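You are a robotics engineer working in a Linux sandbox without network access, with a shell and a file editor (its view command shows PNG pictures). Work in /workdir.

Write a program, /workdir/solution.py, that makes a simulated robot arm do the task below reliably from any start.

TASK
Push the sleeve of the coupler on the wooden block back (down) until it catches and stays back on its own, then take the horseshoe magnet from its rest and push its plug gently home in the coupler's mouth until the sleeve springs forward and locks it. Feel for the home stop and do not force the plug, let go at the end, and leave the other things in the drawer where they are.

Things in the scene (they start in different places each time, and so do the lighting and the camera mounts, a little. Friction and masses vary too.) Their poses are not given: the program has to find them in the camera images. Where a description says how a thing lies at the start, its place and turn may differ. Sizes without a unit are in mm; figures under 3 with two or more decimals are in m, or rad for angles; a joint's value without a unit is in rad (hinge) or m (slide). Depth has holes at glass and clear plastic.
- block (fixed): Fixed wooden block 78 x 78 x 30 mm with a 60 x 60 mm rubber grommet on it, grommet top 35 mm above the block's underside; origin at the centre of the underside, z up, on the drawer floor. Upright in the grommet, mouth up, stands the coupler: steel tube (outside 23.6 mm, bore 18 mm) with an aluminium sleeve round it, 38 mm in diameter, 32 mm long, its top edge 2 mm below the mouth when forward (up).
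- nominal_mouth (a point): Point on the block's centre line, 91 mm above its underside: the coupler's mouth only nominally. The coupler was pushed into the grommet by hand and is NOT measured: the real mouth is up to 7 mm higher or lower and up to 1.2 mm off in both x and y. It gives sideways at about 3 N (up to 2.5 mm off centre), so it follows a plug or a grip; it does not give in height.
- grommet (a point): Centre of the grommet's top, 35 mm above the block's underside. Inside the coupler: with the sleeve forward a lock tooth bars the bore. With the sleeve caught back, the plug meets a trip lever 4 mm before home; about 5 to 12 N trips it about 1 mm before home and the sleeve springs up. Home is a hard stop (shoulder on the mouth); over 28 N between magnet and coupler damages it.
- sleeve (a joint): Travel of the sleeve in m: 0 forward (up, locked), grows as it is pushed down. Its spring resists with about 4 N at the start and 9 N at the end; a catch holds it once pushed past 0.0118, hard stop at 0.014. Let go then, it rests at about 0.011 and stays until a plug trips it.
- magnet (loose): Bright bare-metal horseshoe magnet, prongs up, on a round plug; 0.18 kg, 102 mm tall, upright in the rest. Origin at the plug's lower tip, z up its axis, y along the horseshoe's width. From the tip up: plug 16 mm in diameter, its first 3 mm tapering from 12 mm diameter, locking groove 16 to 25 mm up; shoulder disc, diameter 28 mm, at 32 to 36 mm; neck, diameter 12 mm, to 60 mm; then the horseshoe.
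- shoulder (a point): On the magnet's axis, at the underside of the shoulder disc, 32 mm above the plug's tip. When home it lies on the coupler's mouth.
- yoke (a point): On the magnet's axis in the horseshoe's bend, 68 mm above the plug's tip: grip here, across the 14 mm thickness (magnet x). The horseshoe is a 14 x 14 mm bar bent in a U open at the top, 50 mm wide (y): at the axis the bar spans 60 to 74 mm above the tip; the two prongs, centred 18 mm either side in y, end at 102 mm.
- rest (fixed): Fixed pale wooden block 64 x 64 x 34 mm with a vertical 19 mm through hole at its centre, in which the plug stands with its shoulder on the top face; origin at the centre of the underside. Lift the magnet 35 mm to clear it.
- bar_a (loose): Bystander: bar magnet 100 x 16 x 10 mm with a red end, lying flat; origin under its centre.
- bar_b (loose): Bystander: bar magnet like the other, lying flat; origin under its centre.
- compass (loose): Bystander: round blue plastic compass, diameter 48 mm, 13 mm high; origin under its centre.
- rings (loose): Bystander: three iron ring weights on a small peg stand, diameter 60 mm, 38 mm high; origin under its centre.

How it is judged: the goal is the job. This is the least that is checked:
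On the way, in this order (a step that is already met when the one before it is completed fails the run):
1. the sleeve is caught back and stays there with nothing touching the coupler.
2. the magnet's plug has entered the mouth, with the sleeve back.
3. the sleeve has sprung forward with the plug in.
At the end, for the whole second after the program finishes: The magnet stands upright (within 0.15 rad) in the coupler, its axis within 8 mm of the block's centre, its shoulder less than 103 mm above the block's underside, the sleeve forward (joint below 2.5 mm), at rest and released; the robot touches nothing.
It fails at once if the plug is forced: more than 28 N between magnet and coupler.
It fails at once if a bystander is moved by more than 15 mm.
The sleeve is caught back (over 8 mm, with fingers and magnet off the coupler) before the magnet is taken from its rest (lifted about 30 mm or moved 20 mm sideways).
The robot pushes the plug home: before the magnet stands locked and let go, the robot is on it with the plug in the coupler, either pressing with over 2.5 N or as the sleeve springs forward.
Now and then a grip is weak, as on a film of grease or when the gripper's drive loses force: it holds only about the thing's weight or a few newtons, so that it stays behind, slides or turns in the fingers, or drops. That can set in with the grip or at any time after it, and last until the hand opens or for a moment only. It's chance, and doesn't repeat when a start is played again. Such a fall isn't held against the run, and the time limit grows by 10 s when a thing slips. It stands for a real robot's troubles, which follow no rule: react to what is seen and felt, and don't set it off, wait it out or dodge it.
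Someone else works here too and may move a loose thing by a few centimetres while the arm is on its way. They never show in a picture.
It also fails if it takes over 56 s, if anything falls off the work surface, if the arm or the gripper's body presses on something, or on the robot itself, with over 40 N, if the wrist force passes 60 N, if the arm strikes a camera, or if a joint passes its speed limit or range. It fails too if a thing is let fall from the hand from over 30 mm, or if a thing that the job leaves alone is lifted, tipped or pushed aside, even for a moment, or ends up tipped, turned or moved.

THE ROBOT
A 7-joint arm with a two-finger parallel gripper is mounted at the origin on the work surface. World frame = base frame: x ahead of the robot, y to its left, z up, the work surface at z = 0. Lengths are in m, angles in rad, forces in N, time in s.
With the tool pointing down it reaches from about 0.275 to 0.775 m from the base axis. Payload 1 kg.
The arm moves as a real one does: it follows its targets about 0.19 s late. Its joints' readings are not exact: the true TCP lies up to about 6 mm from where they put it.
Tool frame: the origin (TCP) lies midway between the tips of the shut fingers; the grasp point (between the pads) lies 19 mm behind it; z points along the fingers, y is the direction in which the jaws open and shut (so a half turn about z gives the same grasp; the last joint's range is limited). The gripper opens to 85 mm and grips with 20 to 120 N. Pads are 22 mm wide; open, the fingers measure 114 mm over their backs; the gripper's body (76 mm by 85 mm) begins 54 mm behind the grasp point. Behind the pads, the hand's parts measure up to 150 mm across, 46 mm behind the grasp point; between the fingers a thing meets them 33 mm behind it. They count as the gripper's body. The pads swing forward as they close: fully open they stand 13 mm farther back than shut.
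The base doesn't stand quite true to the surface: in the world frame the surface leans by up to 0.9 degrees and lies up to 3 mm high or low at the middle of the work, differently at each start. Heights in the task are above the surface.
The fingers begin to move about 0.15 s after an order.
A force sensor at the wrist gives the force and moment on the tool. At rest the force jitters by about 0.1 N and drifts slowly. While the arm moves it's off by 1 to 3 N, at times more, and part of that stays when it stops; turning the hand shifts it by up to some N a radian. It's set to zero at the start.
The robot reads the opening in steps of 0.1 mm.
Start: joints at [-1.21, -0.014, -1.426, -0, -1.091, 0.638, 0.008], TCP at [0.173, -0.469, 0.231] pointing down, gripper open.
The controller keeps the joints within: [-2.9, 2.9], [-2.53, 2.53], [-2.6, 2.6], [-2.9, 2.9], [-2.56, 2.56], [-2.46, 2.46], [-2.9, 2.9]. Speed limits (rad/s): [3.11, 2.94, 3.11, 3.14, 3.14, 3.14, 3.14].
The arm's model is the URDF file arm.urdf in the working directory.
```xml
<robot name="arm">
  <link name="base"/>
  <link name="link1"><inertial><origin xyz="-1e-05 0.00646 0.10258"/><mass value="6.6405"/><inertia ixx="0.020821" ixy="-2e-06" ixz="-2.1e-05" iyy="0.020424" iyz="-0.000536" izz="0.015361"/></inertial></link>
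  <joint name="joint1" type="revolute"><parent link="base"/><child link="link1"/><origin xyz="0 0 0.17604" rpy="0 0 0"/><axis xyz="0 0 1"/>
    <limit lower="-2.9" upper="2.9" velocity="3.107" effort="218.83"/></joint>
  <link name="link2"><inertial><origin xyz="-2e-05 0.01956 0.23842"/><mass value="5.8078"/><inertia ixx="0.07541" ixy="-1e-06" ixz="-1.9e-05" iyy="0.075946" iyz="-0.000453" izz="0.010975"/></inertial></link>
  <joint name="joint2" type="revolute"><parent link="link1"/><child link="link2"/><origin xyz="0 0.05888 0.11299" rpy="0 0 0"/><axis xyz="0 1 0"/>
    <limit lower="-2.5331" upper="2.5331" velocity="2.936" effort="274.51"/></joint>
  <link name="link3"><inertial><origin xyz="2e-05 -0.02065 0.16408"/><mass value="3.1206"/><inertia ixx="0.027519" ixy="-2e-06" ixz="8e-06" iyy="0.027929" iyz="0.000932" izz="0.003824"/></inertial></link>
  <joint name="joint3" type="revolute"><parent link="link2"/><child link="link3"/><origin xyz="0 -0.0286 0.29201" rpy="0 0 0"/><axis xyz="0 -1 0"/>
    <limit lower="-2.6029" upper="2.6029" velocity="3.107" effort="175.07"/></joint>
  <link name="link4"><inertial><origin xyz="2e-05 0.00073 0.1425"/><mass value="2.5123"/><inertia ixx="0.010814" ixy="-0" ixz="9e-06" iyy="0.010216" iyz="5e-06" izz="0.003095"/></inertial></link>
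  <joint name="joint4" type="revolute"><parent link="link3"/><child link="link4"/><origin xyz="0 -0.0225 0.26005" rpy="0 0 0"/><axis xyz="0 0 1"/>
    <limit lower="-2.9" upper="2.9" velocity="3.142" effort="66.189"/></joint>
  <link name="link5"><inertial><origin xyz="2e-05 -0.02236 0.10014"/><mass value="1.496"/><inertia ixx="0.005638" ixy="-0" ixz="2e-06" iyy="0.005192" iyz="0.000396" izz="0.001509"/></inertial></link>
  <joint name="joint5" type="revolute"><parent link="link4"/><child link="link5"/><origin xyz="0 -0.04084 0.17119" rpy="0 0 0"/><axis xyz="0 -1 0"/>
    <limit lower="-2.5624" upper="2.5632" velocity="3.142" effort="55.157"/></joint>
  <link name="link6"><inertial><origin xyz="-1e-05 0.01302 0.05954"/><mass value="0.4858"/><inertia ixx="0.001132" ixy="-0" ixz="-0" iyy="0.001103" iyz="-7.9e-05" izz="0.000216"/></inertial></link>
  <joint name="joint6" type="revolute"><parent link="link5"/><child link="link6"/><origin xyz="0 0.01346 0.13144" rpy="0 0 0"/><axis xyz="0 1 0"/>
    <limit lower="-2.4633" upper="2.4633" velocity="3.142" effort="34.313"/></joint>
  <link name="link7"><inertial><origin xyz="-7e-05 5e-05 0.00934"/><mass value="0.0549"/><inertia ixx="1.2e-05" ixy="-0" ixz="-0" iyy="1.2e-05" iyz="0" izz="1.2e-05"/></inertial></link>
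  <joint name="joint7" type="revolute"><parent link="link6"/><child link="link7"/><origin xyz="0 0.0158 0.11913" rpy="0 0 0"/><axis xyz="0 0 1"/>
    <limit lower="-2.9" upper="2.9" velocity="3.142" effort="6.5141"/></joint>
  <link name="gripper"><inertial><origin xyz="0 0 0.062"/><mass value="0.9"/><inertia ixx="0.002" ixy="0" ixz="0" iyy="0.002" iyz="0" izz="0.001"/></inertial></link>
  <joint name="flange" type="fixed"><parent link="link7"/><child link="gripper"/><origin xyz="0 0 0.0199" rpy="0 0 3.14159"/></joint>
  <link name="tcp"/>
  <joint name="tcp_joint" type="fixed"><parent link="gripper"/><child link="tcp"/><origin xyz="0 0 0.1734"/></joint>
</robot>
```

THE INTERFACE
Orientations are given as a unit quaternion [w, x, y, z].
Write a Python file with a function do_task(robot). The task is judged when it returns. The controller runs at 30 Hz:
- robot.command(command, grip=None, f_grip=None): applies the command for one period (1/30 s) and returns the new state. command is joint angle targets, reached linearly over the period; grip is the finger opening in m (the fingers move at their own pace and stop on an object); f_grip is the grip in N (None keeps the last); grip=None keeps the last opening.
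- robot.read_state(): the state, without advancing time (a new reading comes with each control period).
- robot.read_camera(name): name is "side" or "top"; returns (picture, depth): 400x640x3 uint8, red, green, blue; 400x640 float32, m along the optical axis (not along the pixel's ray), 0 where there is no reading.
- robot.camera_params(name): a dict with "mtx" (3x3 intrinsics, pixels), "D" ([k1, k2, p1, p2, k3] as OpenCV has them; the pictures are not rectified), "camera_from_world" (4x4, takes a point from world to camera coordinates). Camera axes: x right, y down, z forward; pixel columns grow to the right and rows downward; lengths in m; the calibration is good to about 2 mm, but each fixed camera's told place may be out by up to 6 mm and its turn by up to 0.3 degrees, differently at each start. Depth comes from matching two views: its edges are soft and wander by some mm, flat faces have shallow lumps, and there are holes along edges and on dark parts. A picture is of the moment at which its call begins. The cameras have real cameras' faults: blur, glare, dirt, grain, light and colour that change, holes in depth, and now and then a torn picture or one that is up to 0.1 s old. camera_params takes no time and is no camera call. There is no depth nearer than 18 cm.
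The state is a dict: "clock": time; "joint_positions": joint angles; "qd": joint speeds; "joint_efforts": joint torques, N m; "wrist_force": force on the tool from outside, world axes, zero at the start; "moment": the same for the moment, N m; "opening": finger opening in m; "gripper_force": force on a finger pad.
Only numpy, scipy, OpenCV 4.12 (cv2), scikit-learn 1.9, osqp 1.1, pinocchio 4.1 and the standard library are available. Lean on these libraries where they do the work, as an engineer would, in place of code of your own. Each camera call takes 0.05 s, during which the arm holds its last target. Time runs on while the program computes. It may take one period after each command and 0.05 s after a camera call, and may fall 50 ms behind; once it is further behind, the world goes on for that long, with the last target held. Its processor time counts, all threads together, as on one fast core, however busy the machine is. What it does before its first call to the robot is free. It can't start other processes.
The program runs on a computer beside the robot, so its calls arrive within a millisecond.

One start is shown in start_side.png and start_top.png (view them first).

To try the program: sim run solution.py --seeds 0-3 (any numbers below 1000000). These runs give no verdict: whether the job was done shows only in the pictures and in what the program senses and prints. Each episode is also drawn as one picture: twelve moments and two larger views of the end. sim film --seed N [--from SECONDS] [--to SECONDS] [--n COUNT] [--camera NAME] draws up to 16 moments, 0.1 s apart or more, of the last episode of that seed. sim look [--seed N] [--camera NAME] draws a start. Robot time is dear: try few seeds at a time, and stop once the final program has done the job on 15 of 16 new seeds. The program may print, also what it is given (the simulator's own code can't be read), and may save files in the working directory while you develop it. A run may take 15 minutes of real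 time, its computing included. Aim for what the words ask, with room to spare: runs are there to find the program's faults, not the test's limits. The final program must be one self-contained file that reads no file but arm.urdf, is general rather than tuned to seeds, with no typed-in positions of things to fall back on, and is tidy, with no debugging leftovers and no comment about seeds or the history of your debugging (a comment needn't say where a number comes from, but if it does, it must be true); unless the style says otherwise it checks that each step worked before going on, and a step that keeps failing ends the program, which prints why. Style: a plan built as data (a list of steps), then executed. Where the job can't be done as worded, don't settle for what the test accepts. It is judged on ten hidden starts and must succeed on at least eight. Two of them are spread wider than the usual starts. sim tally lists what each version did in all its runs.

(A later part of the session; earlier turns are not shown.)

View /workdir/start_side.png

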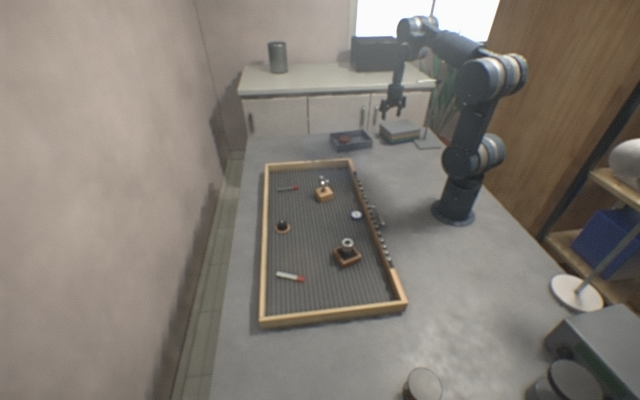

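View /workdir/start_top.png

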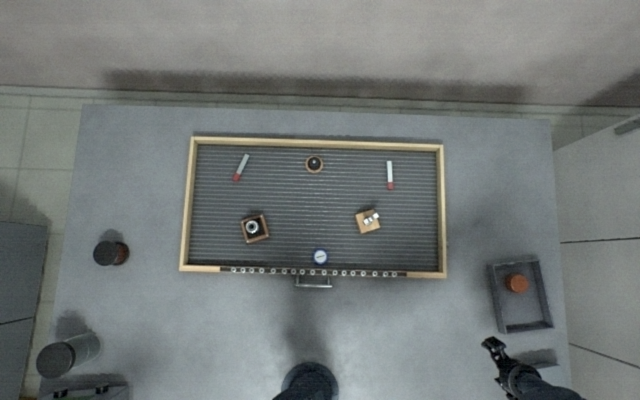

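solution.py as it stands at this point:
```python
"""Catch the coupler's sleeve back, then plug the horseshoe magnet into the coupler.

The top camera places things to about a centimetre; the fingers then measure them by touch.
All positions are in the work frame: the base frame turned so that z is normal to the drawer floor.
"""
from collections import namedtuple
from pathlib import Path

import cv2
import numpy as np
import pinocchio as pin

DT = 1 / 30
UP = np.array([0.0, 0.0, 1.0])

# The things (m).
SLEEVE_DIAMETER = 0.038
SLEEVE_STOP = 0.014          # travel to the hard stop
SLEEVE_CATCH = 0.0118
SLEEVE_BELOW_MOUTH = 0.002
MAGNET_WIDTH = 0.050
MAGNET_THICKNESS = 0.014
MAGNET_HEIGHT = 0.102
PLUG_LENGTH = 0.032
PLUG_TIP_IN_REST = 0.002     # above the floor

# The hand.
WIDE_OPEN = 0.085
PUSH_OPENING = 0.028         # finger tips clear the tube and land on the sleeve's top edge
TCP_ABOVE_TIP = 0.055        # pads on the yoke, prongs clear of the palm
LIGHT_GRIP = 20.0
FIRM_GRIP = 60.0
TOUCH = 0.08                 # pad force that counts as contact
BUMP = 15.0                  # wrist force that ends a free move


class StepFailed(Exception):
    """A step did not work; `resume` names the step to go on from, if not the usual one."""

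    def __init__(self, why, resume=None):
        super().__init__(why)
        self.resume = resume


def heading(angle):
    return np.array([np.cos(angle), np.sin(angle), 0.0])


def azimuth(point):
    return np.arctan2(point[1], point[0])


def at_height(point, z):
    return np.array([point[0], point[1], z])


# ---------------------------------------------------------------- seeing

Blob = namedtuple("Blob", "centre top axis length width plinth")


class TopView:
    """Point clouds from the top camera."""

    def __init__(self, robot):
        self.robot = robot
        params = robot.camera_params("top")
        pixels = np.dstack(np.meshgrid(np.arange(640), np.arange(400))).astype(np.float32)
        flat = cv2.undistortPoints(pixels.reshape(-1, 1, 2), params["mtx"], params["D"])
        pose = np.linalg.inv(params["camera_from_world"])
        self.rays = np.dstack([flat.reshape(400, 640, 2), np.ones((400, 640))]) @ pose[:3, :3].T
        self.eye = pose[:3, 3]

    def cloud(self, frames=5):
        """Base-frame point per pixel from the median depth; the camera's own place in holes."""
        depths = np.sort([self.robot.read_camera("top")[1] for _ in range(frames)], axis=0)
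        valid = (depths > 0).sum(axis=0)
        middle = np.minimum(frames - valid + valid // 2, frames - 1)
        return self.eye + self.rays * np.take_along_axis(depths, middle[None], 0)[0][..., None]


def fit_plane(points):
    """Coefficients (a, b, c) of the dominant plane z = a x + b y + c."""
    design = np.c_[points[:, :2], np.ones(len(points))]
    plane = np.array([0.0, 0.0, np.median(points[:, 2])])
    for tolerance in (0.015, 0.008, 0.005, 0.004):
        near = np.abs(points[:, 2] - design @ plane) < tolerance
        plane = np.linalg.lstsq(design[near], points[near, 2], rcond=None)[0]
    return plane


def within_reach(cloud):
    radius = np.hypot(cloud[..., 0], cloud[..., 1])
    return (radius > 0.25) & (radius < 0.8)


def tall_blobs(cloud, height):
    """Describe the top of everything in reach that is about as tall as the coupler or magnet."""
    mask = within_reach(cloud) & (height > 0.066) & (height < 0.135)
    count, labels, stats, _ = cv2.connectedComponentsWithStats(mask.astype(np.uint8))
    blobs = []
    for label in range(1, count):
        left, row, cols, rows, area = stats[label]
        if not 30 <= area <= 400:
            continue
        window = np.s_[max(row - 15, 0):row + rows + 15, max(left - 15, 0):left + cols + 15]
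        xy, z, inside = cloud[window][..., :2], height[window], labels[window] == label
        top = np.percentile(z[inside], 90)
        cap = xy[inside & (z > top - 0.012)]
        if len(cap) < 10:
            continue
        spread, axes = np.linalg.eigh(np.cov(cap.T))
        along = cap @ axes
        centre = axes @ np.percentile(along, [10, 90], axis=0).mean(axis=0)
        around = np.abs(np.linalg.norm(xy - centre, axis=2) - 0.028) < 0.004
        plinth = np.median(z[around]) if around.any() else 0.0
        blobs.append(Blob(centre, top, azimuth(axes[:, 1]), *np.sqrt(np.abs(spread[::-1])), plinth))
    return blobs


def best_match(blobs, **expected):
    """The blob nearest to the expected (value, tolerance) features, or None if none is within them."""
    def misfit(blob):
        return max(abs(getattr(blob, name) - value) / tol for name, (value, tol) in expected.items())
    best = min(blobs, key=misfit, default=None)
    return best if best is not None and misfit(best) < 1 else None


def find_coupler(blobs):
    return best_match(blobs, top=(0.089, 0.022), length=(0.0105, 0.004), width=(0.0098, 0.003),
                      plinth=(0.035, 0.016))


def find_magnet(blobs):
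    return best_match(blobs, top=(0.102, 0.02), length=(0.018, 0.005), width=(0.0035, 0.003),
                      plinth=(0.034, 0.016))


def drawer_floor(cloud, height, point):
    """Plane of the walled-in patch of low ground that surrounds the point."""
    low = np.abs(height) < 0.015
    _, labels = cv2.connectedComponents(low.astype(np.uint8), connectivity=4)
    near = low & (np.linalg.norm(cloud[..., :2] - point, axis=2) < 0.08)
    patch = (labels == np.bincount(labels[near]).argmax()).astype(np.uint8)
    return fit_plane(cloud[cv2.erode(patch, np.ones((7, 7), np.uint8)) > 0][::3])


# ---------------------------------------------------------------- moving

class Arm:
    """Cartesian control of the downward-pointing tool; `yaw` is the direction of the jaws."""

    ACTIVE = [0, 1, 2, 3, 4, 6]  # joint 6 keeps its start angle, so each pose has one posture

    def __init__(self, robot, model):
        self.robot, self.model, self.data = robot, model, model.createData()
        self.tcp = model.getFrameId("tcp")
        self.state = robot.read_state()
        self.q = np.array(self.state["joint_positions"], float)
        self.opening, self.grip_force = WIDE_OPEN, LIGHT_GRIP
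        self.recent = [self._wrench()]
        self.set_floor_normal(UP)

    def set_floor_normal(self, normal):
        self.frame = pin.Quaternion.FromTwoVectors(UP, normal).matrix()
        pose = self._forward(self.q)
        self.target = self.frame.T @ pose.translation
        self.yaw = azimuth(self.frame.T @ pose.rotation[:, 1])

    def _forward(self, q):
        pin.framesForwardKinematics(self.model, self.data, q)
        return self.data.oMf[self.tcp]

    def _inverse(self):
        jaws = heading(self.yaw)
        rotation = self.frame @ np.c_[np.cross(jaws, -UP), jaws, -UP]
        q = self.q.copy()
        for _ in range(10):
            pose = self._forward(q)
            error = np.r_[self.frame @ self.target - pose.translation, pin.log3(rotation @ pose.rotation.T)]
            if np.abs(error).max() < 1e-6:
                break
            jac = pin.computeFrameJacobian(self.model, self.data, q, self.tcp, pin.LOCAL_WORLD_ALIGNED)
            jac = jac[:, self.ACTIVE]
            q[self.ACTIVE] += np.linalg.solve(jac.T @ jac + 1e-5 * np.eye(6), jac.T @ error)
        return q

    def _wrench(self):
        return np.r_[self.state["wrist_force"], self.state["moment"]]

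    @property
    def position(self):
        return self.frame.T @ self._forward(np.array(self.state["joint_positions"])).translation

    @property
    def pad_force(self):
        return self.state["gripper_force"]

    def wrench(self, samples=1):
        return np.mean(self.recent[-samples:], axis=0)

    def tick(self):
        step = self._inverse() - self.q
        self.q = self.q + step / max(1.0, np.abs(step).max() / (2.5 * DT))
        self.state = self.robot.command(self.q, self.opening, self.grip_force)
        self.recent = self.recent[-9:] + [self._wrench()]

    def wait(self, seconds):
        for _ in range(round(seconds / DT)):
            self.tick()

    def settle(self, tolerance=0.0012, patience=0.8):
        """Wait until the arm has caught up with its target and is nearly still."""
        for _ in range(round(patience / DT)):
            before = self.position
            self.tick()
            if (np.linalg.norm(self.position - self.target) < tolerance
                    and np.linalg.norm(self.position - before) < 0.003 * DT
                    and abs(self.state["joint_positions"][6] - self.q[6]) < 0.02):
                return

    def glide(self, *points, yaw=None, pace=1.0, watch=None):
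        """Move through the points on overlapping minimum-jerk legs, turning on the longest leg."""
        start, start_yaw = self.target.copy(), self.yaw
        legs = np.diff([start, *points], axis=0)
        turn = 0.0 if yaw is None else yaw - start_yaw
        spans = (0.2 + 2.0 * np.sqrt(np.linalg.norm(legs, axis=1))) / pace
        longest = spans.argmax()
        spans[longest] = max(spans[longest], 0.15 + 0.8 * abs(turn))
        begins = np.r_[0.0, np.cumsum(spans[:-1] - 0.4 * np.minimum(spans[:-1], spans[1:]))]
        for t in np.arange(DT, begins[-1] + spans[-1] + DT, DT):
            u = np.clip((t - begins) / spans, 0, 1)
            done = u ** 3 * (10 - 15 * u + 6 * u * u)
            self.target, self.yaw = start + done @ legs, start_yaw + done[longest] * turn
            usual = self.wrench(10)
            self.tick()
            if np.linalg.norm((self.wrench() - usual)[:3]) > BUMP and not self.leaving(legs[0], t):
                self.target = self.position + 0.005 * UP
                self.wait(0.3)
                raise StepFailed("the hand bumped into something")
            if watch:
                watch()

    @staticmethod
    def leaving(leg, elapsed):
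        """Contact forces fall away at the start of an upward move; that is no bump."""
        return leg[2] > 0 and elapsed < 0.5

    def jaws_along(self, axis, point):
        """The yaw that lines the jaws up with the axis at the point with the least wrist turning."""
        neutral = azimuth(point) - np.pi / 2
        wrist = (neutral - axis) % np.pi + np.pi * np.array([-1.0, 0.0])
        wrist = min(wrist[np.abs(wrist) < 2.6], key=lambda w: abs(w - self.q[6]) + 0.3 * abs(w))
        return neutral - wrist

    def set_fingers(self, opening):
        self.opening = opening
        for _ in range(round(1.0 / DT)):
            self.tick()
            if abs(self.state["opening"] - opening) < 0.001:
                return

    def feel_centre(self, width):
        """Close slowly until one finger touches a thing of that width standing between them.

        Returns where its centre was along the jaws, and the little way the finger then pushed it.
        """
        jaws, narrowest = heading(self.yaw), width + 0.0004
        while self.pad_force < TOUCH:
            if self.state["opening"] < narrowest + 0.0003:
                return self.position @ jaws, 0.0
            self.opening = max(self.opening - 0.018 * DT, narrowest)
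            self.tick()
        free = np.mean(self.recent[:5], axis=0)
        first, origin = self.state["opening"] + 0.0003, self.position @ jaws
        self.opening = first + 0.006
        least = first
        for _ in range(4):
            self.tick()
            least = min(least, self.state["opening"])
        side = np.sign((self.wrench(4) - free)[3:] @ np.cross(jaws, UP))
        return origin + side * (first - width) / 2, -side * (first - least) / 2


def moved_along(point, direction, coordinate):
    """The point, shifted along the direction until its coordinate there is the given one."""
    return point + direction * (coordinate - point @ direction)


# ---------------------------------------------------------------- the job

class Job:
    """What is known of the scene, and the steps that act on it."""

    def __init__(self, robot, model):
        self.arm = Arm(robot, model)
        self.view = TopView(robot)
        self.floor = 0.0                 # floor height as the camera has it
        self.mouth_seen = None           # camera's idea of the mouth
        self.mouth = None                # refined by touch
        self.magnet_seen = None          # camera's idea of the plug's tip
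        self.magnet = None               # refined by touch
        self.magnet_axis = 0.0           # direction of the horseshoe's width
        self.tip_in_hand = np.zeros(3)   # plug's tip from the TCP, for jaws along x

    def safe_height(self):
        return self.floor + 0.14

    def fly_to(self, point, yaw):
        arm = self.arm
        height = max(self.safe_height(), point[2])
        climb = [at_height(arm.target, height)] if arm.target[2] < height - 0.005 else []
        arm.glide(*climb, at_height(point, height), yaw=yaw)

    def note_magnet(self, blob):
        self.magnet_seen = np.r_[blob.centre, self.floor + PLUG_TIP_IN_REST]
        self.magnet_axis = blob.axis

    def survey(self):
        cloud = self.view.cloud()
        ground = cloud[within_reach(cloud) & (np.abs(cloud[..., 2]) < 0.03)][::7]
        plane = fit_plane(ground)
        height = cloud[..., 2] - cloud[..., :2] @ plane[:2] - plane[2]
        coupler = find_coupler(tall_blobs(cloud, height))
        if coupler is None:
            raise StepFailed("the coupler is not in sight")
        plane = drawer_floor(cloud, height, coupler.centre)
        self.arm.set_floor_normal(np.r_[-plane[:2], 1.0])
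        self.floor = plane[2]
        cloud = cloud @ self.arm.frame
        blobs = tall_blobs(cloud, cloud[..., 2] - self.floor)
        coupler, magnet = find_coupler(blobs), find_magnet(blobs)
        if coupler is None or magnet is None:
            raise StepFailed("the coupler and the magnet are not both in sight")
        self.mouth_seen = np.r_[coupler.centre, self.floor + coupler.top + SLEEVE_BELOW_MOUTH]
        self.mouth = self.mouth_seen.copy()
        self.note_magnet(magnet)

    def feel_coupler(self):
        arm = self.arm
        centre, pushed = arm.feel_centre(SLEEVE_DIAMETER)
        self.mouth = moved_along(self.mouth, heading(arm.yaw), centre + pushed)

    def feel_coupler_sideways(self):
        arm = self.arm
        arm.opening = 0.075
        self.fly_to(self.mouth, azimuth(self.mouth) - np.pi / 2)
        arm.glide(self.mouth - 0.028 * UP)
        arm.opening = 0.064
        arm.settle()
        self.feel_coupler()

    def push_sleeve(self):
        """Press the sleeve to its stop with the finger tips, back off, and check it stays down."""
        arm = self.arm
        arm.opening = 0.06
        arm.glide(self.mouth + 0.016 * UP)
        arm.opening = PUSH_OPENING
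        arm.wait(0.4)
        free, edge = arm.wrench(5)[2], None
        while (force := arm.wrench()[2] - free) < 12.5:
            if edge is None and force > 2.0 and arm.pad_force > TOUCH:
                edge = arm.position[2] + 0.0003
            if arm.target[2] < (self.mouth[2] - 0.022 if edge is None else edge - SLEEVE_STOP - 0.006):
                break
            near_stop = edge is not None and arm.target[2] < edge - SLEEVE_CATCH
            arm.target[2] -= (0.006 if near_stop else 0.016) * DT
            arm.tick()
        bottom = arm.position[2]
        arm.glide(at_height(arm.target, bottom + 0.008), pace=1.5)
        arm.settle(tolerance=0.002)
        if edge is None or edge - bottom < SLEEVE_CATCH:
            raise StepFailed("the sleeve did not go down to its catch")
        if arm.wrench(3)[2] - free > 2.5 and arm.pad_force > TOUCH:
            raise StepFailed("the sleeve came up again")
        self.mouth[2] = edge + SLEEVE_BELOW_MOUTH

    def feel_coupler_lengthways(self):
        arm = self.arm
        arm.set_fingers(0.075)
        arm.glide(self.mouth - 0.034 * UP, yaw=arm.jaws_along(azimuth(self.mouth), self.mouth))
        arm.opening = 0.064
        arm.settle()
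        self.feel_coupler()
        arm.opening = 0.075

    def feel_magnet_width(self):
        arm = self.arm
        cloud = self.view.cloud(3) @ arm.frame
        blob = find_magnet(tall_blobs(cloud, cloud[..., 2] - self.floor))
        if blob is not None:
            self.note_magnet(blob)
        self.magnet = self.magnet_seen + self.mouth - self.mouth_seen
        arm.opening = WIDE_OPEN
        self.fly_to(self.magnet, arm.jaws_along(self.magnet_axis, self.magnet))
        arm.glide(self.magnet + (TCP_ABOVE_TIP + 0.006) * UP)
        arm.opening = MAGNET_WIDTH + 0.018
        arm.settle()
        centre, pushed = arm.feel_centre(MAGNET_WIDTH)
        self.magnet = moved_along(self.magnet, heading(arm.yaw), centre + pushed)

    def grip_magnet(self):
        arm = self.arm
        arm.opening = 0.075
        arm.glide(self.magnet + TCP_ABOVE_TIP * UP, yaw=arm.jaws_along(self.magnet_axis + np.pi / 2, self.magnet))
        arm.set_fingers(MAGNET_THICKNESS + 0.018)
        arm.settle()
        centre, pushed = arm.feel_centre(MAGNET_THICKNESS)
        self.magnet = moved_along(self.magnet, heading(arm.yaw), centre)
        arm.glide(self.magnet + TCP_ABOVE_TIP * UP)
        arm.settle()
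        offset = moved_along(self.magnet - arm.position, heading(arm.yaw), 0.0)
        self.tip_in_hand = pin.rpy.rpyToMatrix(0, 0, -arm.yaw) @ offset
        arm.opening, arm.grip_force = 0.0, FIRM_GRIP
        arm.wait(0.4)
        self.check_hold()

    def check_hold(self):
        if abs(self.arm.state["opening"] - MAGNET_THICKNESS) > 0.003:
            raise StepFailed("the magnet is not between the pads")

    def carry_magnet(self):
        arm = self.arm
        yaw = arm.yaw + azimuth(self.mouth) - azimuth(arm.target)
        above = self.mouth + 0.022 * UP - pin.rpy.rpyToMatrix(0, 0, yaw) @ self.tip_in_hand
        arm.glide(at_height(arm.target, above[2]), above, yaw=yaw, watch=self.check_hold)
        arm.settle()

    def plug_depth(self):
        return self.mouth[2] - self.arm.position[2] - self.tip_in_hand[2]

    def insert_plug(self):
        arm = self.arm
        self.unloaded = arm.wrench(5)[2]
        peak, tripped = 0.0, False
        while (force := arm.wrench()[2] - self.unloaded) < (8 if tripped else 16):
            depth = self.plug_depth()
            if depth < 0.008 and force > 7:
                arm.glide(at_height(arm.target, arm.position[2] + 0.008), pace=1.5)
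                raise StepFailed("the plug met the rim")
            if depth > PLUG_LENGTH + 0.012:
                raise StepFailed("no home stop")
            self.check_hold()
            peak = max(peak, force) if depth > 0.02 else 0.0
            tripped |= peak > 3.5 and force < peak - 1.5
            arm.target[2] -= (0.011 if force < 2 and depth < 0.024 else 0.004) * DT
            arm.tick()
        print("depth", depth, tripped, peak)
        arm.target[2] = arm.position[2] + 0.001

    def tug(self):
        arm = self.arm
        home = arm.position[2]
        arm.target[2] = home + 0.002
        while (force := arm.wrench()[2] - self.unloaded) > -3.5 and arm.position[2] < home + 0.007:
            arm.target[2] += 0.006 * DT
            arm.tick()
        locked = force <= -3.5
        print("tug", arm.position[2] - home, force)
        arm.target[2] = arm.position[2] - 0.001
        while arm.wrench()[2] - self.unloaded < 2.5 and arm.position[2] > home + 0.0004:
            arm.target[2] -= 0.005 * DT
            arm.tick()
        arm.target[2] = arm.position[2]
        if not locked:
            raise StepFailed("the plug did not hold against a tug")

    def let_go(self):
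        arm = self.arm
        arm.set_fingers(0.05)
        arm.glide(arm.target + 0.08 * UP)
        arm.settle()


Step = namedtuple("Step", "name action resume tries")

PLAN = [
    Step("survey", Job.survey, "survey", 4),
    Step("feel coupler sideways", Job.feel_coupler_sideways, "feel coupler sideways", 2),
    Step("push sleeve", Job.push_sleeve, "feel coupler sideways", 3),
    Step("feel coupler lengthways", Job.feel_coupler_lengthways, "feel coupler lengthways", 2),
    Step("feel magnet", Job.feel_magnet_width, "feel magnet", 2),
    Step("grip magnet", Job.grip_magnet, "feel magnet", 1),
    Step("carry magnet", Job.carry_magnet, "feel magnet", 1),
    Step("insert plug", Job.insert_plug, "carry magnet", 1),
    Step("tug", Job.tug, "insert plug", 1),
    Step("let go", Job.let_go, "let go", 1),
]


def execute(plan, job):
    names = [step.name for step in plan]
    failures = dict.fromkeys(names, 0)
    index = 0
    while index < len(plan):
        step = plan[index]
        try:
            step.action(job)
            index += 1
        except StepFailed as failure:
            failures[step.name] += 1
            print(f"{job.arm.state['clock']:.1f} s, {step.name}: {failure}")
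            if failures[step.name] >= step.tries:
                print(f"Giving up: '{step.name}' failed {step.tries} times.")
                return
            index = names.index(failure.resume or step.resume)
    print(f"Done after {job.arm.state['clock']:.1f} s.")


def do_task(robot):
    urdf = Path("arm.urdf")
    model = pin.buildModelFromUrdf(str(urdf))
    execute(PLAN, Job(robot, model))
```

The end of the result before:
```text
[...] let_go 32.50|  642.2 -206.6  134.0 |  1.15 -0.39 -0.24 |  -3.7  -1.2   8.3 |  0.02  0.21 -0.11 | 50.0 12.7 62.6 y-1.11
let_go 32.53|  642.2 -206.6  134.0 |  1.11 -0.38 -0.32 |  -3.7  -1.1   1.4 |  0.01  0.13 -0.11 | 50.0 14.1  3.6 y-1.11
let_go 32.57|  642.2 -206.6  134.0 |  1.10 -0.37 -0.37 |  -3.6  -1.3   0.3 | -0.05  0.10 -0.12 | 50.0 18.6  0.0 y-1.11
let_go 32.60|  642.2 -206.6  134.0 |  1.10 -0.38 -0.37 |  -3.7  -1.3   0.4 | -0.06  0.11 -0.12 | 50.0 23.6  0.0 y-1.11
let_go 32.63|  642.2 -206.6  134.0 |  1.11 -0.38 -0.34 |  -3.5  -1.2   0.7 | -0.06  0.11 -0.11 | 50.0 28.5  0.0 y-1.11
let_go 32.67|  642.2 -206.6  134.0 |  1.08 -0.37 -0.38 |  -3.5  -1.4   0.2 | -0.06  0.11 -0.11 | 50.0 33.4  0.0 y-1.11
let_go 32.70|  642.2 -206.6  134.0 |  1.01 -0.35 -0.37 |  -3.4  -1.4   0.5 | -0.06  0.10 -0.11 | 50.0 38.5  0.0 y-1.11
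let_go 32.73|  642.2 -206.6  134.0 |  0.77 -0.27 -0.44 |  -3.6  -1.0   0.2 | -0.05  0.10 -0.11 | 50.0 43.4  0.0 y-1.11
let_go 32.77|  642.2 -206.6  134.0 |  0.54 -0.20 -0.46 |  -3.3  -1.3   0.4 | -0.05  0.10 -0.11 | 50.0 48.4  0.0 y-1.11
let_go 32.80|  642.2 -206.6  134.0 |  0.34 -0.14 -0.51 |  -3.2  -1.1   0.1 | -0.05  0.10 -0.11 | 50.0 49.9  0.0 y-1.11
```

```bash
cd /workdir; python3 - <<'E'
s=open('solution.py').read()
def rep(a,b,n=1):
    global s
    assert s.count(a)>=1,a
    s=s.replace(a,b)
rep('''PLUG_TIP_IN_REST = 0.002     # above the floor
''','''PLUG_TIP_IN_REST = 0.002     # above the floor
MAGNET_WEIGHT = 1.8          # N
RING_READS_LOW = 0.003       # soft depth edges flatten the coupler's narrow top
''')
rep('''BUMP = 15.0                  # wrist force that ends a free move
''','''BUMP = 15.0                  # wrist force that ends a free move
HOVER = 0.028                # plug tip over the mouth; leaves room for a magnet that has slid down
RIM_SEARCH = [(0, 0.004), (0, -0.008), (0.004, 0.004), (-0.008, 0), (0.004, 0.008), (0, -0.016)]
''')
rep("(height < 0.135)","(height < 0.2)")
rep('''def find_magnet(blobs):
    return best_match(blobs, top=(0.102, 0.02), length=(0.018, 0.005), width=(0.0035, 0.003),
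                      plinth=(0.034, 0.016))
''','''def find_magnet(blobs, tip_height=PLUG_TIP_IN_REST):
    return best_match(blobs, top=(tip_height + MAGNET_HEIGHT, 0.02), length=(0.018, 0.005),
                      width=(0.0035, 0.003), plinth=(0.034, 0.016))
''')
rep('''    ACTIVE = [0, 1, 2, 3, 4, 6]  # joint 6 keeps its start angle, so each pose has one posture
''','''    ACTIVE = [0, 1, 2, 3, 4, 6]  # joint 6 is set by the reach alone, so each pose has one posture
''')
rep('''        self.opening, self.grip_force = WIDE''','''        self.wrist_bend = self.q[5]
        self.opening, self.grip_force = WIDE''')
rep('''        q = self.q.copy()
        for _ in range(10):''','''        q = self.q.copy()
        q[5] = np.interp(np.linalg.norm(self.target[:2]), [0.55, 0.78], [self.wrist_bend, 1.6])
        for _ in range(10):''')
rep('''        jaws, narrowest = heading(self.yaw), width + 0.0004
''','''        jaws, narrowest = heading(self.yaw), width + 0.0004
        if self.pad_force >= TOUCH:
            self.set_fingers(min(self.state["opening"] + 0.012, WIDE_OPEN))
''')
a=s.index('class Job:'); b=s.index('def execute(')
s=s[:a]+'''def turned(vector, angle):
    return pin.rpy.rpyToMatrix(0.0, 0.0, angle) @ vector


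class Job:
    """What is known of the scene, and the steps that act on it."""

    def __init__(self, robot, model):
        self.arm = Arm(robot, model)
        self.view = TopView(robot)
        self.lookout = None              # where the hand hides nothing from the camera
        self.floor = 0.0                 # floor height as the camera has it
        self.mouth_seen = None           # the coupler's mouth as the camera has it
        self.mouth = None                # the same, refined by touch
        self.sleeve_edge = None          # height of the forward sleeve's top edge, by touch
        self.magnet_seen = None          # the plug's tip as the camera has it
        self.magnet = None               # the same, refined by touch
        self.magnet_axis = 0.0           # direction of the horseshoe's width
        self.in_coupler = False          # the magnet stands in the coupler, not in the rest
        self.tip_in_hand = np.zeros(3)   # the plug's tip from the TCP, for jaws along x
        self.hanging = np.zeros(3)       # wrist force with the magnet held free
        self.rim_search = iter(RIM_SEARCH)

    def fly_over(self, point, yaw):
        arm = self.arm
        height = max(arm.target[2], self.floor + 0.14)
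        climb = [at_height(arm.target, height)] if arm.target[2] < height else []
        arm.glide(*climb, at_height(point, height), yaw=yaw)

    def look(self, frames):
        cloud = self.view.cloud(frames) @ self.arm.frame
        return tall_blobs(cloud, cloud[..., 2] - self.floor)

    def note_magnet(self, blob, tip_height=PLUG_TIP_IN_REST):
        self.magnet_seen = np.r_[blob.centre, self.floor + tip_height]
        self.magnet_axis = blob.axis

    def survey(self):
        cloud = self.view.cloud(5)
        ground = cloud[within_reach(cloud) & (np.abs(cloud[..., 2]) < 0.03)][::7]
        plane = fit_plane(ground)
        height = cloud[..., 2] - cloud[..., :2] @ plane[:2] - plane[2]
        coupler = find_coupler(tall_blobs(cloud, height))
        if coupler is None:
            raise StepFailed("the coupler is not in sight")
        plane = drawer_floor(cloud, height, coupler.centre)
        self.arm.set_floor_normal(np.r_[-plane[:2], 1.0])
        self.floor, self.lookout = plane[2], self.arm.target.copy()
        cloud = cloud @ self.arm.frame
        blobs = tall_blobs(cloud, cloud[..., 2] - self.floor)
        coupler, magnet = find_coupler(blobs), find_magnet(blobs)
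        if coupler is None or magnet is None:
            raise StepFailed("the coupler and the magnet are not both in sight")
        self.mouth_seen = np.r_[coupler.centre, self.floor + coupler.top + RING_READS_LOW + SLEEVE_BELOW_MOUTH]
        self.mouth = self.mouth_seen.copy()
        self.note_magnet(magnet)

    # ---- the sleeve

    def feel_coupler(self):
        arm = self.arm
        arm.opening = SLEEVE_DIAMETER + 0.028
        arm.settle()
        self.mouth = moved_along(self.mouth, heading(arm.yaw), sum(arm.feel_centre(SLEEVE_DIAMETER)))

    def feel_coupler_sideways(self):
        arm = self.arm
        arm.set_fingers(WIDE_OPEN)
        self.fly_over(self.mouth, azimuth(self.mouth) - np.pi / 2)
        arm.glide(self.mouth - 0.031 * UP)
        self.feel_coupler()

    def push_sleeve(self):
        """Press the sleeve to its stop with the finger tips, back off, and check it stays down."""
        arm = self.arm
        arm.opening = 0.06
        arm.glide(self.mouth + 0.014 * UP)
        arm.opening = PUSH_OPENING
        arm.wait(0.4)
        free, edge = arm.wrench(5)[2], None
        while (force := arm.wrench()[2] - free) < 12.5:
            if edge is None and force > 2.0 and arm.pad_force > TOUCH:
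                edge = arm.position[2] + 0.0003
            if arm.target[2] < (self.mouth[2] - 0.026 if edge is None else edge - SLEEVE_STOP - 0.007):
                break
            near_stop = edge is not None and arm.target[2] < edge - SLEEVE_CATCH
            arm.target[2] -= (0.006 if near_stop else 0.016) * DT
            arm.tick()
        bottom = arm.position[2]
        arm.target[2] = bottom + 0.003
        while arm.position[2] < bottom + 0.006 and arm.target[2] < bottom + 0.025:
            arm.target[2] += 0.02 * DT
            arm.tick()
        if edge is not None and edge - bottom > SLEEVE_STOP / 2:
            self.sleeve_edge = edge
            self.mouth[2] = edge + SLEEVE_BELOW_MOUTH
        if self.sleeve_edge is None or self.sleeve_edge - bottom < SLEEVE_CATCH:
            raise StepFailed("the sleeve did not go down to its catch")
        if arm.wrench()[2] - free > 3.0:
            raise StepFailed("the sleeve came up again")

    def feel_coupler_lengthways(self):
        arm = self.arm
        arm.set_fingers(0.078)
        arm.glide(self.mouth - 0.034 * UP, yaw=arm.jaws_along(azimuth(self.mouth), self.mouth))
        self.feel_coupler()
        arm.opening = WIDE_OPEN

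    # ---- the magnet

    def glance_at_magnet(self):
        """Take a fresh fix on the magnet, unless the arm hides it."""
        blob = find_magnet(self.look(3))
        if blob is not None:
            self.note_magnet(blob)

    def seek_magnet(self):
        """Draw back out of the picture and see where a lost magnet has ended up."""
        arm = self.arm
        arm.grip_force = LIGHT_GRIP
        arm.set_fingers(0.05)
        arm.glide(at_height(arm.target, self.lookout[2]), self.lookout, yaw=azimuth(self.lookout) - np.pi / 2)
        blobs = self.look(5)
        plugged = self.mouth_seen[2] - self.floor - PLUG_LENGTH + 0.002
        for self.in_coupler, tip_height in (False, PLUG_TIP_IN_REST), (True, plugged):
            if (blob := find_magnet(blobs, tip_height)) is not None:
                return self.note_magnet(blob, tip_height)
        raise StepFailed("the magnet stands neither in the rest nor in the coupler")

    def feel_magnet(self):
        arm = self.arm
        self.magnet = self.magnet_seen + self.mouth - self.mouth_seen
        arm.opening = WIDE_OPEN
        self.fly_over(self.magnet, arm.jaws_along(self.magnet_axis, self.magnet))
        arm.glide(self.magnet + (TCP_ABOVE_TIP + 0.006) * UP)
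        arm.opening = MAGNET_WIDTH + 0.018
        arm.settle()
        self.magnet = moved_along(self.magnet, heading(arm.yaw), sum(arm.feel_centre(MAGNET_WIDTH)))
        arm.opening = 0.075
        arm.glide(self.magnet + TCP_ABOVE_TIP * UP, yaw=arm.jaws_along(self.magnet_axis + np.pi / 2, self.magnet))
        arm.set_fingers(MAGNET_THICKNESS + 0.02)
        arm.settle()
        self.magnet = moved_along(self.magnet, heading(arm.yaw), arm.feel_centre(MAGNET_THICKNESS)[0])

    def grip_magnet(self):
        arm = self.arm
        arm.glide(self.magnet + TCP_ABOVE_TIP * UP)
        arm.opening = MAGNET_THICKNESS + 0.008
        arm.settle()
        self.hanging = arm.wrench(3)[:3] - MAGNET_WEIGHT * UP
        self.tip_in_hand = turned(self.magnet - arm.position, -arm.yaw) * [0, 1, 1]
        arm.opening, arm.grip_force = 0.0, FIRM_GRIP
        arm.wait(0.4)
        self.check_hold()
        if self.grip_is_weak():
            raise StepFailed("the grip is weak")

    def loosen(self):
        """Open the fingers off the standing magnet so that it can be gripped afresh."""
        self.arm.set_fingers(MAGNET_THICKNESS + 0.016)

    def grip_is_weak(self):
        return self.arm.pad_force < FIRM_GRIP / 2

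    def check_hold(self):
        if abs(self.arm.state["opening"] - MAGNET_THICKNESS) > 0.004:
            raise StepFailed("the magnet is not between the pads", "seek magnet")

    def carry_magnet(self):
        if self.in_coupler:
            return
        arm = self.arm
        yaw = arm.yaw + azimuth(self.mouth) - azimuth(arm.target)
        above = self.mouth + HOVER * UP - turned(self.tip_in_hand, yaw)
        grasp = arm.target.copy()

        def watch():
            self.check_hold()
            if self.grip_is_weak() and arm.target[2] < grasp[2] + 0.75 * PLUG_LENGTH:
                arm.target[2] = arm.position[2]
                arm.wait(0.2)
                raise StepFailed("the grip went weak over the rest", "loosen")

        arm.glide(at_height(grasp, above[2]), above, yaw=yaw, watch=watch)
        arm.settle()
        self.hanging = arm.wrench(4)[:3]

    # ---- the plug

    def plug_depth(self):
        return self.mouth[2] - self.arm.position[2] - self.tip_in_hand[2]

    def plug_force(self):
        return self.arm.wrench()[:3] - self.hanging

    def creep(self, speed):
        """One period up or down with the magnet, giving way to side loads the coupler does not take up."""
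        side = at_height(self.plug_force(), 0.0)
        excess = np.linalg.norm(side) - 5.0
        if excess > 0:
            self.arm.target += side / np.linalg.norm(side) * min(excess * 0.001, 0.004) * DT
        self.arm.target[2] += speed * DT
        self.arm.tick()
        self.check_hold()

    def step_off_rim(self):
        arm = self.arm
        side = at_height(self.plug_force(), 0.0)
        if np.linalg.norm(side) > 5.0:
            shift = 0.002 * side / np.linalg.norm(side)
        else:
            shift = turned(np.r_[next(self.rim_search, (0, 0)), 0.0], arm.yaw)
        clear = at_height(arm.target, arm.position[2] + 0.008)
        arm.target[2] = arm.position[2] + 0.002
        arm.glide(clear, clear + shift, watch=self.check_hold)
        arm.settle(patience=0.4)

    def note_in_coupler(self):
        self.in_coupler = True
        self.magnet = at_height(self.arm.position + turned(self.tip_in_hand, self.arm.yaw),
                                self.mouth[2] - PLUG_LENGTH + 0.002)

    def insert_plug(self):
        """Feed the plug down until it stops; once the trip lever has let go, a lighter push will do."""
        arm = self.arm
        peak, tripped_at = 0.0, -np.inf
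        while True:
            force, depth = self.plug_force(), self.plug_depth()
            if depth < 0.006 and force[2] > 7.0:
                self.step_off_rim()
                raise StepFailed("the plug met the rim")
            if depth > PLUG_LENGTH + 0.006:
                self.note_in_coupler()
                arm.target[2] = arm.position[2]
                raise StepFailed("no home stop: the magnet slides in the fingers", "loosen")
            if peak > 3.5 and force[2] < peak - 1.5:
                peak, tripped_at = 0.0, depth
            peak = max(peak, force[2])
            if np.linalg.norm(force) > 18.0 or force[2] > (8.0 if depth < tripped_at + 0.0015 else 15.0):
                break
            self.creep(-0.011 if force[2] < 2.0 and depth < PLUG_LENGTH - 0.006 else -0.004)
        print("depth", depth, depth - tripped_at, peak)
        self.note_in_coupler()
        arm.target[2] = arm.position[2] + 0.001

    def test_lock(self):
        """Tug lightly to feel that the lock holds, then set the shoulder back down on the mouth."""
        arm = self.arm
        home = arm.position[2]
        while (force := self.plug_force()[2]) > -3.0 and arm.position[2] < home + 0.007:
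            if arm.target[2] > home + 0.015:
                break
            self.creep(0.008 if force > 2.0 else 0.003)
        locked = force <= -3.0
        print("tug", arm.position[2] - home, force)
        arm.target[2] = arm.position[2] - 0.002
        while self.plug_force()[2] < 2.5 and arm.position[2] > home + 0.0006 and arm.target[2] > home - 0.008:
            self.creep(-0.004)
        arm.target[2] = arm.position[2]
        if not locked:
            raise StepFailed("the magnet did not hold against a tug")

    def let_go(self):
        arm = self.arm
        arm.set_fingers(0.05)
        if arm.pad_force > TOUCH:
            raise StepFailed("the fingers still touch the magnet")
        arm.glide(arm.target + 0.08 * UP)
        arm.settle()


# `resume` is where the plan goes on after the step fails; a `detour` is only entered that way, and leads on to `then`.
Step = namedtuple("Step", "name action resume tries then", defaults=[None])

PLAN = [
    Step("survey", Job.survey, "survey", 4),
    Step("feel coupler sideways", Job.feel_coupler_sideways, "feel coupler sideways", 2),
    Step("push sleeve", Job.push_sleeve, "feel coupler sideways", 3),
    Step("feel coupler lengthways", Job.feel_coupler_lengthways, "feel coupler lengthways", 2),
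    Step("glance at magnet", Job.glance_at_magnet, "glance at magnet", 1),
    Step("feel magnet", Job.feel_magnet, "seek magnet", 2),
    Step("grip magnet", Job.grip_magnet, "loosen", 3),
    Step("carry magnet", Job.carry_magnet, "seek magnet", 3),
    Step("insert plug", Job.insert_plug, "insert plug", 8),
    Step("test lock", Job.test_lock, "loosen", 3),
    Step("let go", Job.let_go, "let go", 2, then="done"),
    Step("loosen", Job.loosen, "loosen", 1, then="grip magnet"),
    Step("seek magnet", Job.seek_magnet, "seek magnet", 2, then="feel magnet"),
]


'''+s[b:]
rep('''    names = [step.name for step in plan]''','''    names = [step.name for step in plan] + ["done"]''')
rep('''            index += 1
''','''            index = names.index(step.then) if step.then else index + 1
''')
open('solution.py','w').write(s)
E
sim run dev.py --seeds 3,7,8-13
```

```text
seed 3: ran (34.27 s)
  peaks (forces smoothed over 0.04 s; joint_speed as a share of its limit): {'wrist_N': 14.65, 'joint_speed': 0.69}
  printed:
        0.0 survey                   Fz 0.0..0.0
         feel w38 off -7.4 pushed 1.3
        4.8 feel coupler sideways    Fz -1.9..2.0
        9.3 push sleeve              Fz -1.8..13.9
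         feel w38 off 6.1 pushed -1.3
       13.0 feel coupler lengthways  Fz -1.6..2.2
       13.0 glance at magnet         Fz 0.0..0.0
         feel w50 off -1.4 pushed 1.2
         feel w14 off -5.4 pushed 1.4
       20.3 feel magnet              Fz -2.6..2.7
       21.5 grip magnet              Fz -2.5..1.7
       24.1 carry magnet             Fz -4.3..-1.1
    depth 0.02890047724495133 0.0006889574079584904 8.111859232134488
       29.7 insert plug              Fz -3.3..5.6
    tug 0.003540682594658867 -3.565427600240887
       31.2 test lock                Fz -9.0..8.2
       33.0 let go                   Fz -2.0..0.4
    Done after 33.0 s.
    tag 852 mouth [551.6  78.8  85.9] corr [-5.8  5.6 -5.8] mag [551.3  78.9  55.9] corr [ -0.5 336.6  53.2] inhand [ -0.   -0.  -54.5]
seed 7: ran (34.6 s)
  peaks (forces smoothed over 0.04 s; joint_speed as a share of its limit): {'wrist_N': 14.77, 'joint_speed': 0.67}
  printed:
        0.0 survey                   Fz 0.0..0.0
         feel w38 off -6.0 pushed 1.3
        5.2 feel coupler sideways    Fz -1.9..3.5
        9.6 push sleeve              Fz -1.5..13.7
         feel w38 off 1.4 pushed -1.3
       13.7 feel coupler lengthways  Fz -0.8..4.2
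       13.7 glance at magnet         Fz 0.0..0.0
         feel w50 off -2.1 pushed 1.4
         feel w14 off 0.4 pushed -0.2
       21.3 feel magnet              Fz -1.3..2.3
       22.2 grip magnet              Fz -0.3..12.4
       24.6 carry magnet             Fz -5.2..15.9
    depth 0.028157135289058742 0.0006762364636162116 8.075137859236186
       30.2 insert plug              Fz -1.9..6.6
    tug 0.0015156903649466702 -3.815219135584498
       31.4 test lock                Fz -5.3..10.3
       33.3 let go                   Fz -1.3..7.1
    Done after 33.3 s.
    tag 3562 mouth [524.  288.4  89.1] corr [-3.4  4.  -4.7] mag [524.1 288.3  59.1] corr [-37.5 311.   54.5] inhand [  0.    0.1 -54.5]
seed 8: ran (34.88 s, 0.05 s of it while the program computed)
  peaks (forces smoothed over 0.04 s; joint_speed as a share of its limit): {'wrist_N': 13.1, 'joint_speed': 0.61}
  printed:
        0.0 survey                   Fz 0.0..0.0
         feel w38 off -7.5 pushed 1.4
        4.7 feel coupler sideways    Fz -1.5..2.7
        9.3 push sleeve              Fz -1.3..13.1
         feel w38 off 2.2 pushed -1.3
       13.4 feel coupler lengthways  Fz -1.1..3.7
       13.4 glance at magnet         Fz 0.0..0.0
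         feel w50 off -2.0 pushed 1.4
         feel w14 off 2.5 pushed -1.4
       20.6 feel magnet              Fz -2.0..1.3
       22.0 grip magnet              Fz -0.5..2.8
       24.3 carry magnet             Fz -4.4..1.6
    depth 0.030772108970393952 0.0005386882336481519 9.091885657493558
       30.4 insert plug              Fz -2.1..7.3
    tug 0.003345340032389829 -3.960009979504758
       31.8 test lock                Fz -8.3..10.1
       33.6 let go                   Fz -2.0..1.1
    Done after 33.6 s.
    tag 37437 mouth [574.8  -1.8  93.7] corr [-0.9  7.1 -6.9] mag [574.9  -1.8  63.7] corr [ -60.3 -223.8   46.5] inhand [  0.   -0.  -54.6]
seed 9: ran (33.97 s)
  peaks (forces smoothed over 0.04 s; joint_speed as a share of its limit): {'wrist_N': 12.35, 'joint_speed': 0.72}
  printed:
        0.0 survey                   Fz 0.0..0.0
         feel w38 off -3.4 pushed 1.3
        5.2 feel coupler sideways    Fz -1.6..1.9
        9.3 push sleeve              Fz -1.4..12.4
         feel w38 off 10.6 pushed -1.4
       12.5 feel coupler lengthways  Fz -1.5..2.5
       12.5 glance at magnet         Fz 0.0..0.0
         feel w50 off 1.7 pushed -1.3
         feel w14 off -2.6 pushed 1.3
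       20.0 feel magnet              Fz -1.9..1.1
       21.3 grip magnet              Fz -2.7..2.9
       23.9 carry magnet             Fz -5.3..-0.9
    depth 0.029801654776244427 0.000698537182417025 8.290865877197206
       29.6 insert plug              Fz -2.8..5.7
    tug 0.0036441984861510512 -5.929891325279184
       31.1 test lock                Fz -11.6..7.2
       32.7 let go                   Fz -1.6..0.6
    Done after 32.7 s.
    tag 11581 mouth [478.9 143.2 104.7] corr [-9.8  0.2 -1.4] mag [478.9 143.6  74.7] corr [-23.9 386.2  60.5] inhand [ -0.   -0.7 -54.6]
seed 10: ran (34.9 s)
  peaks (forces smoothed over 0.04 s; joint_speed as a share of its limit): {'wrist_N': 12.04, 'joint_speed': 0.61}
  printed:
        0.0 survey                   Fz 0.0..0.0
         feel w38 off -3.0 pushed 1.3
        5.1 feel coupler sideways    Fz -1.9..2.8
        9.3 push sleeve              Fz -1.6..13.3
         feel w38 off 2.2 pushed -1.3
       13.4 feel coupler lengthways  Fz -1.0..2.8
       13.4 glance at magnet         Fz 0.0..0.0
         feel w50 off -1.2 pushed 0.9
         feel w14 off -3.3 pushed 1.3
       21.1 feel magnet              Fz -1.9..3.8
       22.3 grip magnet              Fz -1.5..3.2
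       24.8 carry magnet             Fz -4.8..0.5
    depth 0.027911241951446328 0.0007128600791286854 8.424852022541598
       30.5 insert plug              Fz -2.4..6.9
    tug 0.0034563191156681827 -4.3027756747838835
       32.1 test lock                Fz -9.4..9.9
       33.6 let go                   Fz -1.3..1.1
    Done after 33.6 s.
    tag 28707 mouth [ 629.1 -109.6  106.2] corr [-1.3  2.8 -0.4] mag [ 629.2 -109.7   76.2] corr [  45.4 -298.8   62.5] inhand [  0.   -0.1 -54.6]
seed 11: ran (36.57 s)
  peaks (forces smoothed over 0.04 s; joint_speed as a share of its limit): {'wrist_N': 14.29, 'joint_speed': 0.61}
  printed:
        0.0 survey                   Fz 0.0..0.0
         feel w38 off -5.2 pushed 1.3
        4.9 feel coupler sideways    Fz -1.2..3.6
        9.2 push sleeve              Fz -1.4..14.8
         feel w38 off -1.5 pushed 1.3
       13.3 feel coupler lengthways  Fz -0.5..2.4
       13.3 glance at magnet         Fz 0.0..0.0
         feel w50 off 2.7 pushed -1.4
         feel w14 off -0.4 pushed 0.2
       21.2 feel magnet              Fz -1.3..2.0
       21.9 grip magnet              Fz -0.0..11.0
       22.2 carry magnet             Fz -1.1..10.6
    22.2 s, carry magnet: the grip went weak over the rest
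       22.5 loosen                   Fz 0.1..1.4
       23.2 grip magnet              Fz -0.0..15.0
       25.8 carry magnet             Fz -5.0..8.8
    depth 0.031695607130409406 0.0007564842360195528 8.171891876498629
       32.0 insert plug              Fz -2.5..6.7
    tug 0.003531285705964629 -4.3916969338022085
       33.5 test lock                Fz -8.1..10.2
       35.3 let go                   Fz -1.2..1.0
    Done after 35.3 s.
    tag 14358 mouth [492.5 -55.2  86.8] corr [ 1.5  3.9 -4.7] mag [492.6 -55.1  56.8] corr [  -0.2 -362.2   50.8] inhand [ -0.    0.5 -54.4]
seed 12: ran (34.4 s)
  peaks (forces smoothed over 0.04 s; joint_speed as a share of its limit): {'wrist_N': 14.6, 'joint_speed': 0.61}
  printed:
        0.0 survey                   Fz 0.0..0.0
         feel w38 off 3.2 pushed -1.3
        5.2 feel coupler sideways    Fz -2.0..3.1
        9.1 push sleeve              Fz -1.3..14.5
         feel w38 off 5.4 pushed -1.3
       12.8 feel coupler lengthways  Fz -0.9..4.1
       12.8 glance at magnet         Fz 0.0..0.0
         feel w50 off -2.7 pushed 1.4
         feel w14 off 0.8 pushed -0.8
       20.1 feel magnet              Fz -1.6..1.6
       21.6 grip magnet              Fz -1.8..4.3
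       23.7 carry magnet             Fz -3.5..-0.5
    depth 0.030802210005287933 0.0007121373918517054 8.309790205867651
       29.8 insert plug              Fz -2.1..6.7
    tug 0.00340415869663524 -3.2427788630684473
       31.2 test lock                Fz -7.4..10.0
       33.1 let go                   Fz -0.7..1.3
    Done after 33.1 s.
    tag 10918 mouth [481.9  43.7  86.1] corr [-4.  -2.9  3.8] mag [481.9  43.5  56.1] corr [  8.1 213.2  58. ] inhand [  0.   -0.4 -54.8]
seed 13: ran (35.63 s)
  peaks (forces smoothed over 0.04 s; joint_speed as a share of its limit): {'wrist_N': 14.03, 'joint_speed': 0.61}
  printed:
        0.0 survey                   Fz 0.0..0.0
         feel w38 off -0.5 pushed 0.9
        5.7 feel coupler sideways    Fz -1.3..3.1
       10.2 push sleeve              Fz -0.8..14.2
         feel w38 off -12.6 pushed 1.3
       13.2 feel coupler lengthways  Fz -1.0..5.2
       13.2 glance at magnet         Fz 0.0..0.0
         feel w50 off 3.5 pushed -1.4
         feel w14 off -1.5 pushed 1.3
       20.7 feel magnet              Fz -1.2..1.5
       22.2 grip magnet              Fz -0.5..5.0
       24.8 carry magnet             Fz -5.0..1.5
    depth 0.031827518583725505 0.0007214392809333225 8.345646707693898
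       31.0 insert plug              Fz -2.5..6.2
    tug 0.0034814673140146912 -4.5831350446291355
       32.5 test lock                Fz -8.8..9.3
       34.3 let go                   Fz -1.4..1.3
    Done after 34.3 s.
    tag 9960 mouth [534.7 204.5  95.6] corr [-11.2  -3.9  -6.8] mag [534.8 204.5  65.6] corr [-96.2 318.7  51.3] inhand [ -0.    0.1 -54.8]
seed 3 drawn, picture: /workdir/pics/film_22_3.png
seed 7 drawn, picture: /workdir/pics/film_22_7.png
seed 8 drawn, picture: /workdir/pics/film_22_8.png
seed 9 drawn, picture: /workdir/pics/film_22_9.png
seed 10 drawn, picture: /workdir/pics/film_22_10.png
seed 11 drawn, picture: /workdir/pics/film_22_11.png
seed 12 drawn, picture: /workdir/pics/film_22_12.png
seed 13 drawn, picture: /workdir/pics/film_22_13.png
8 run
```

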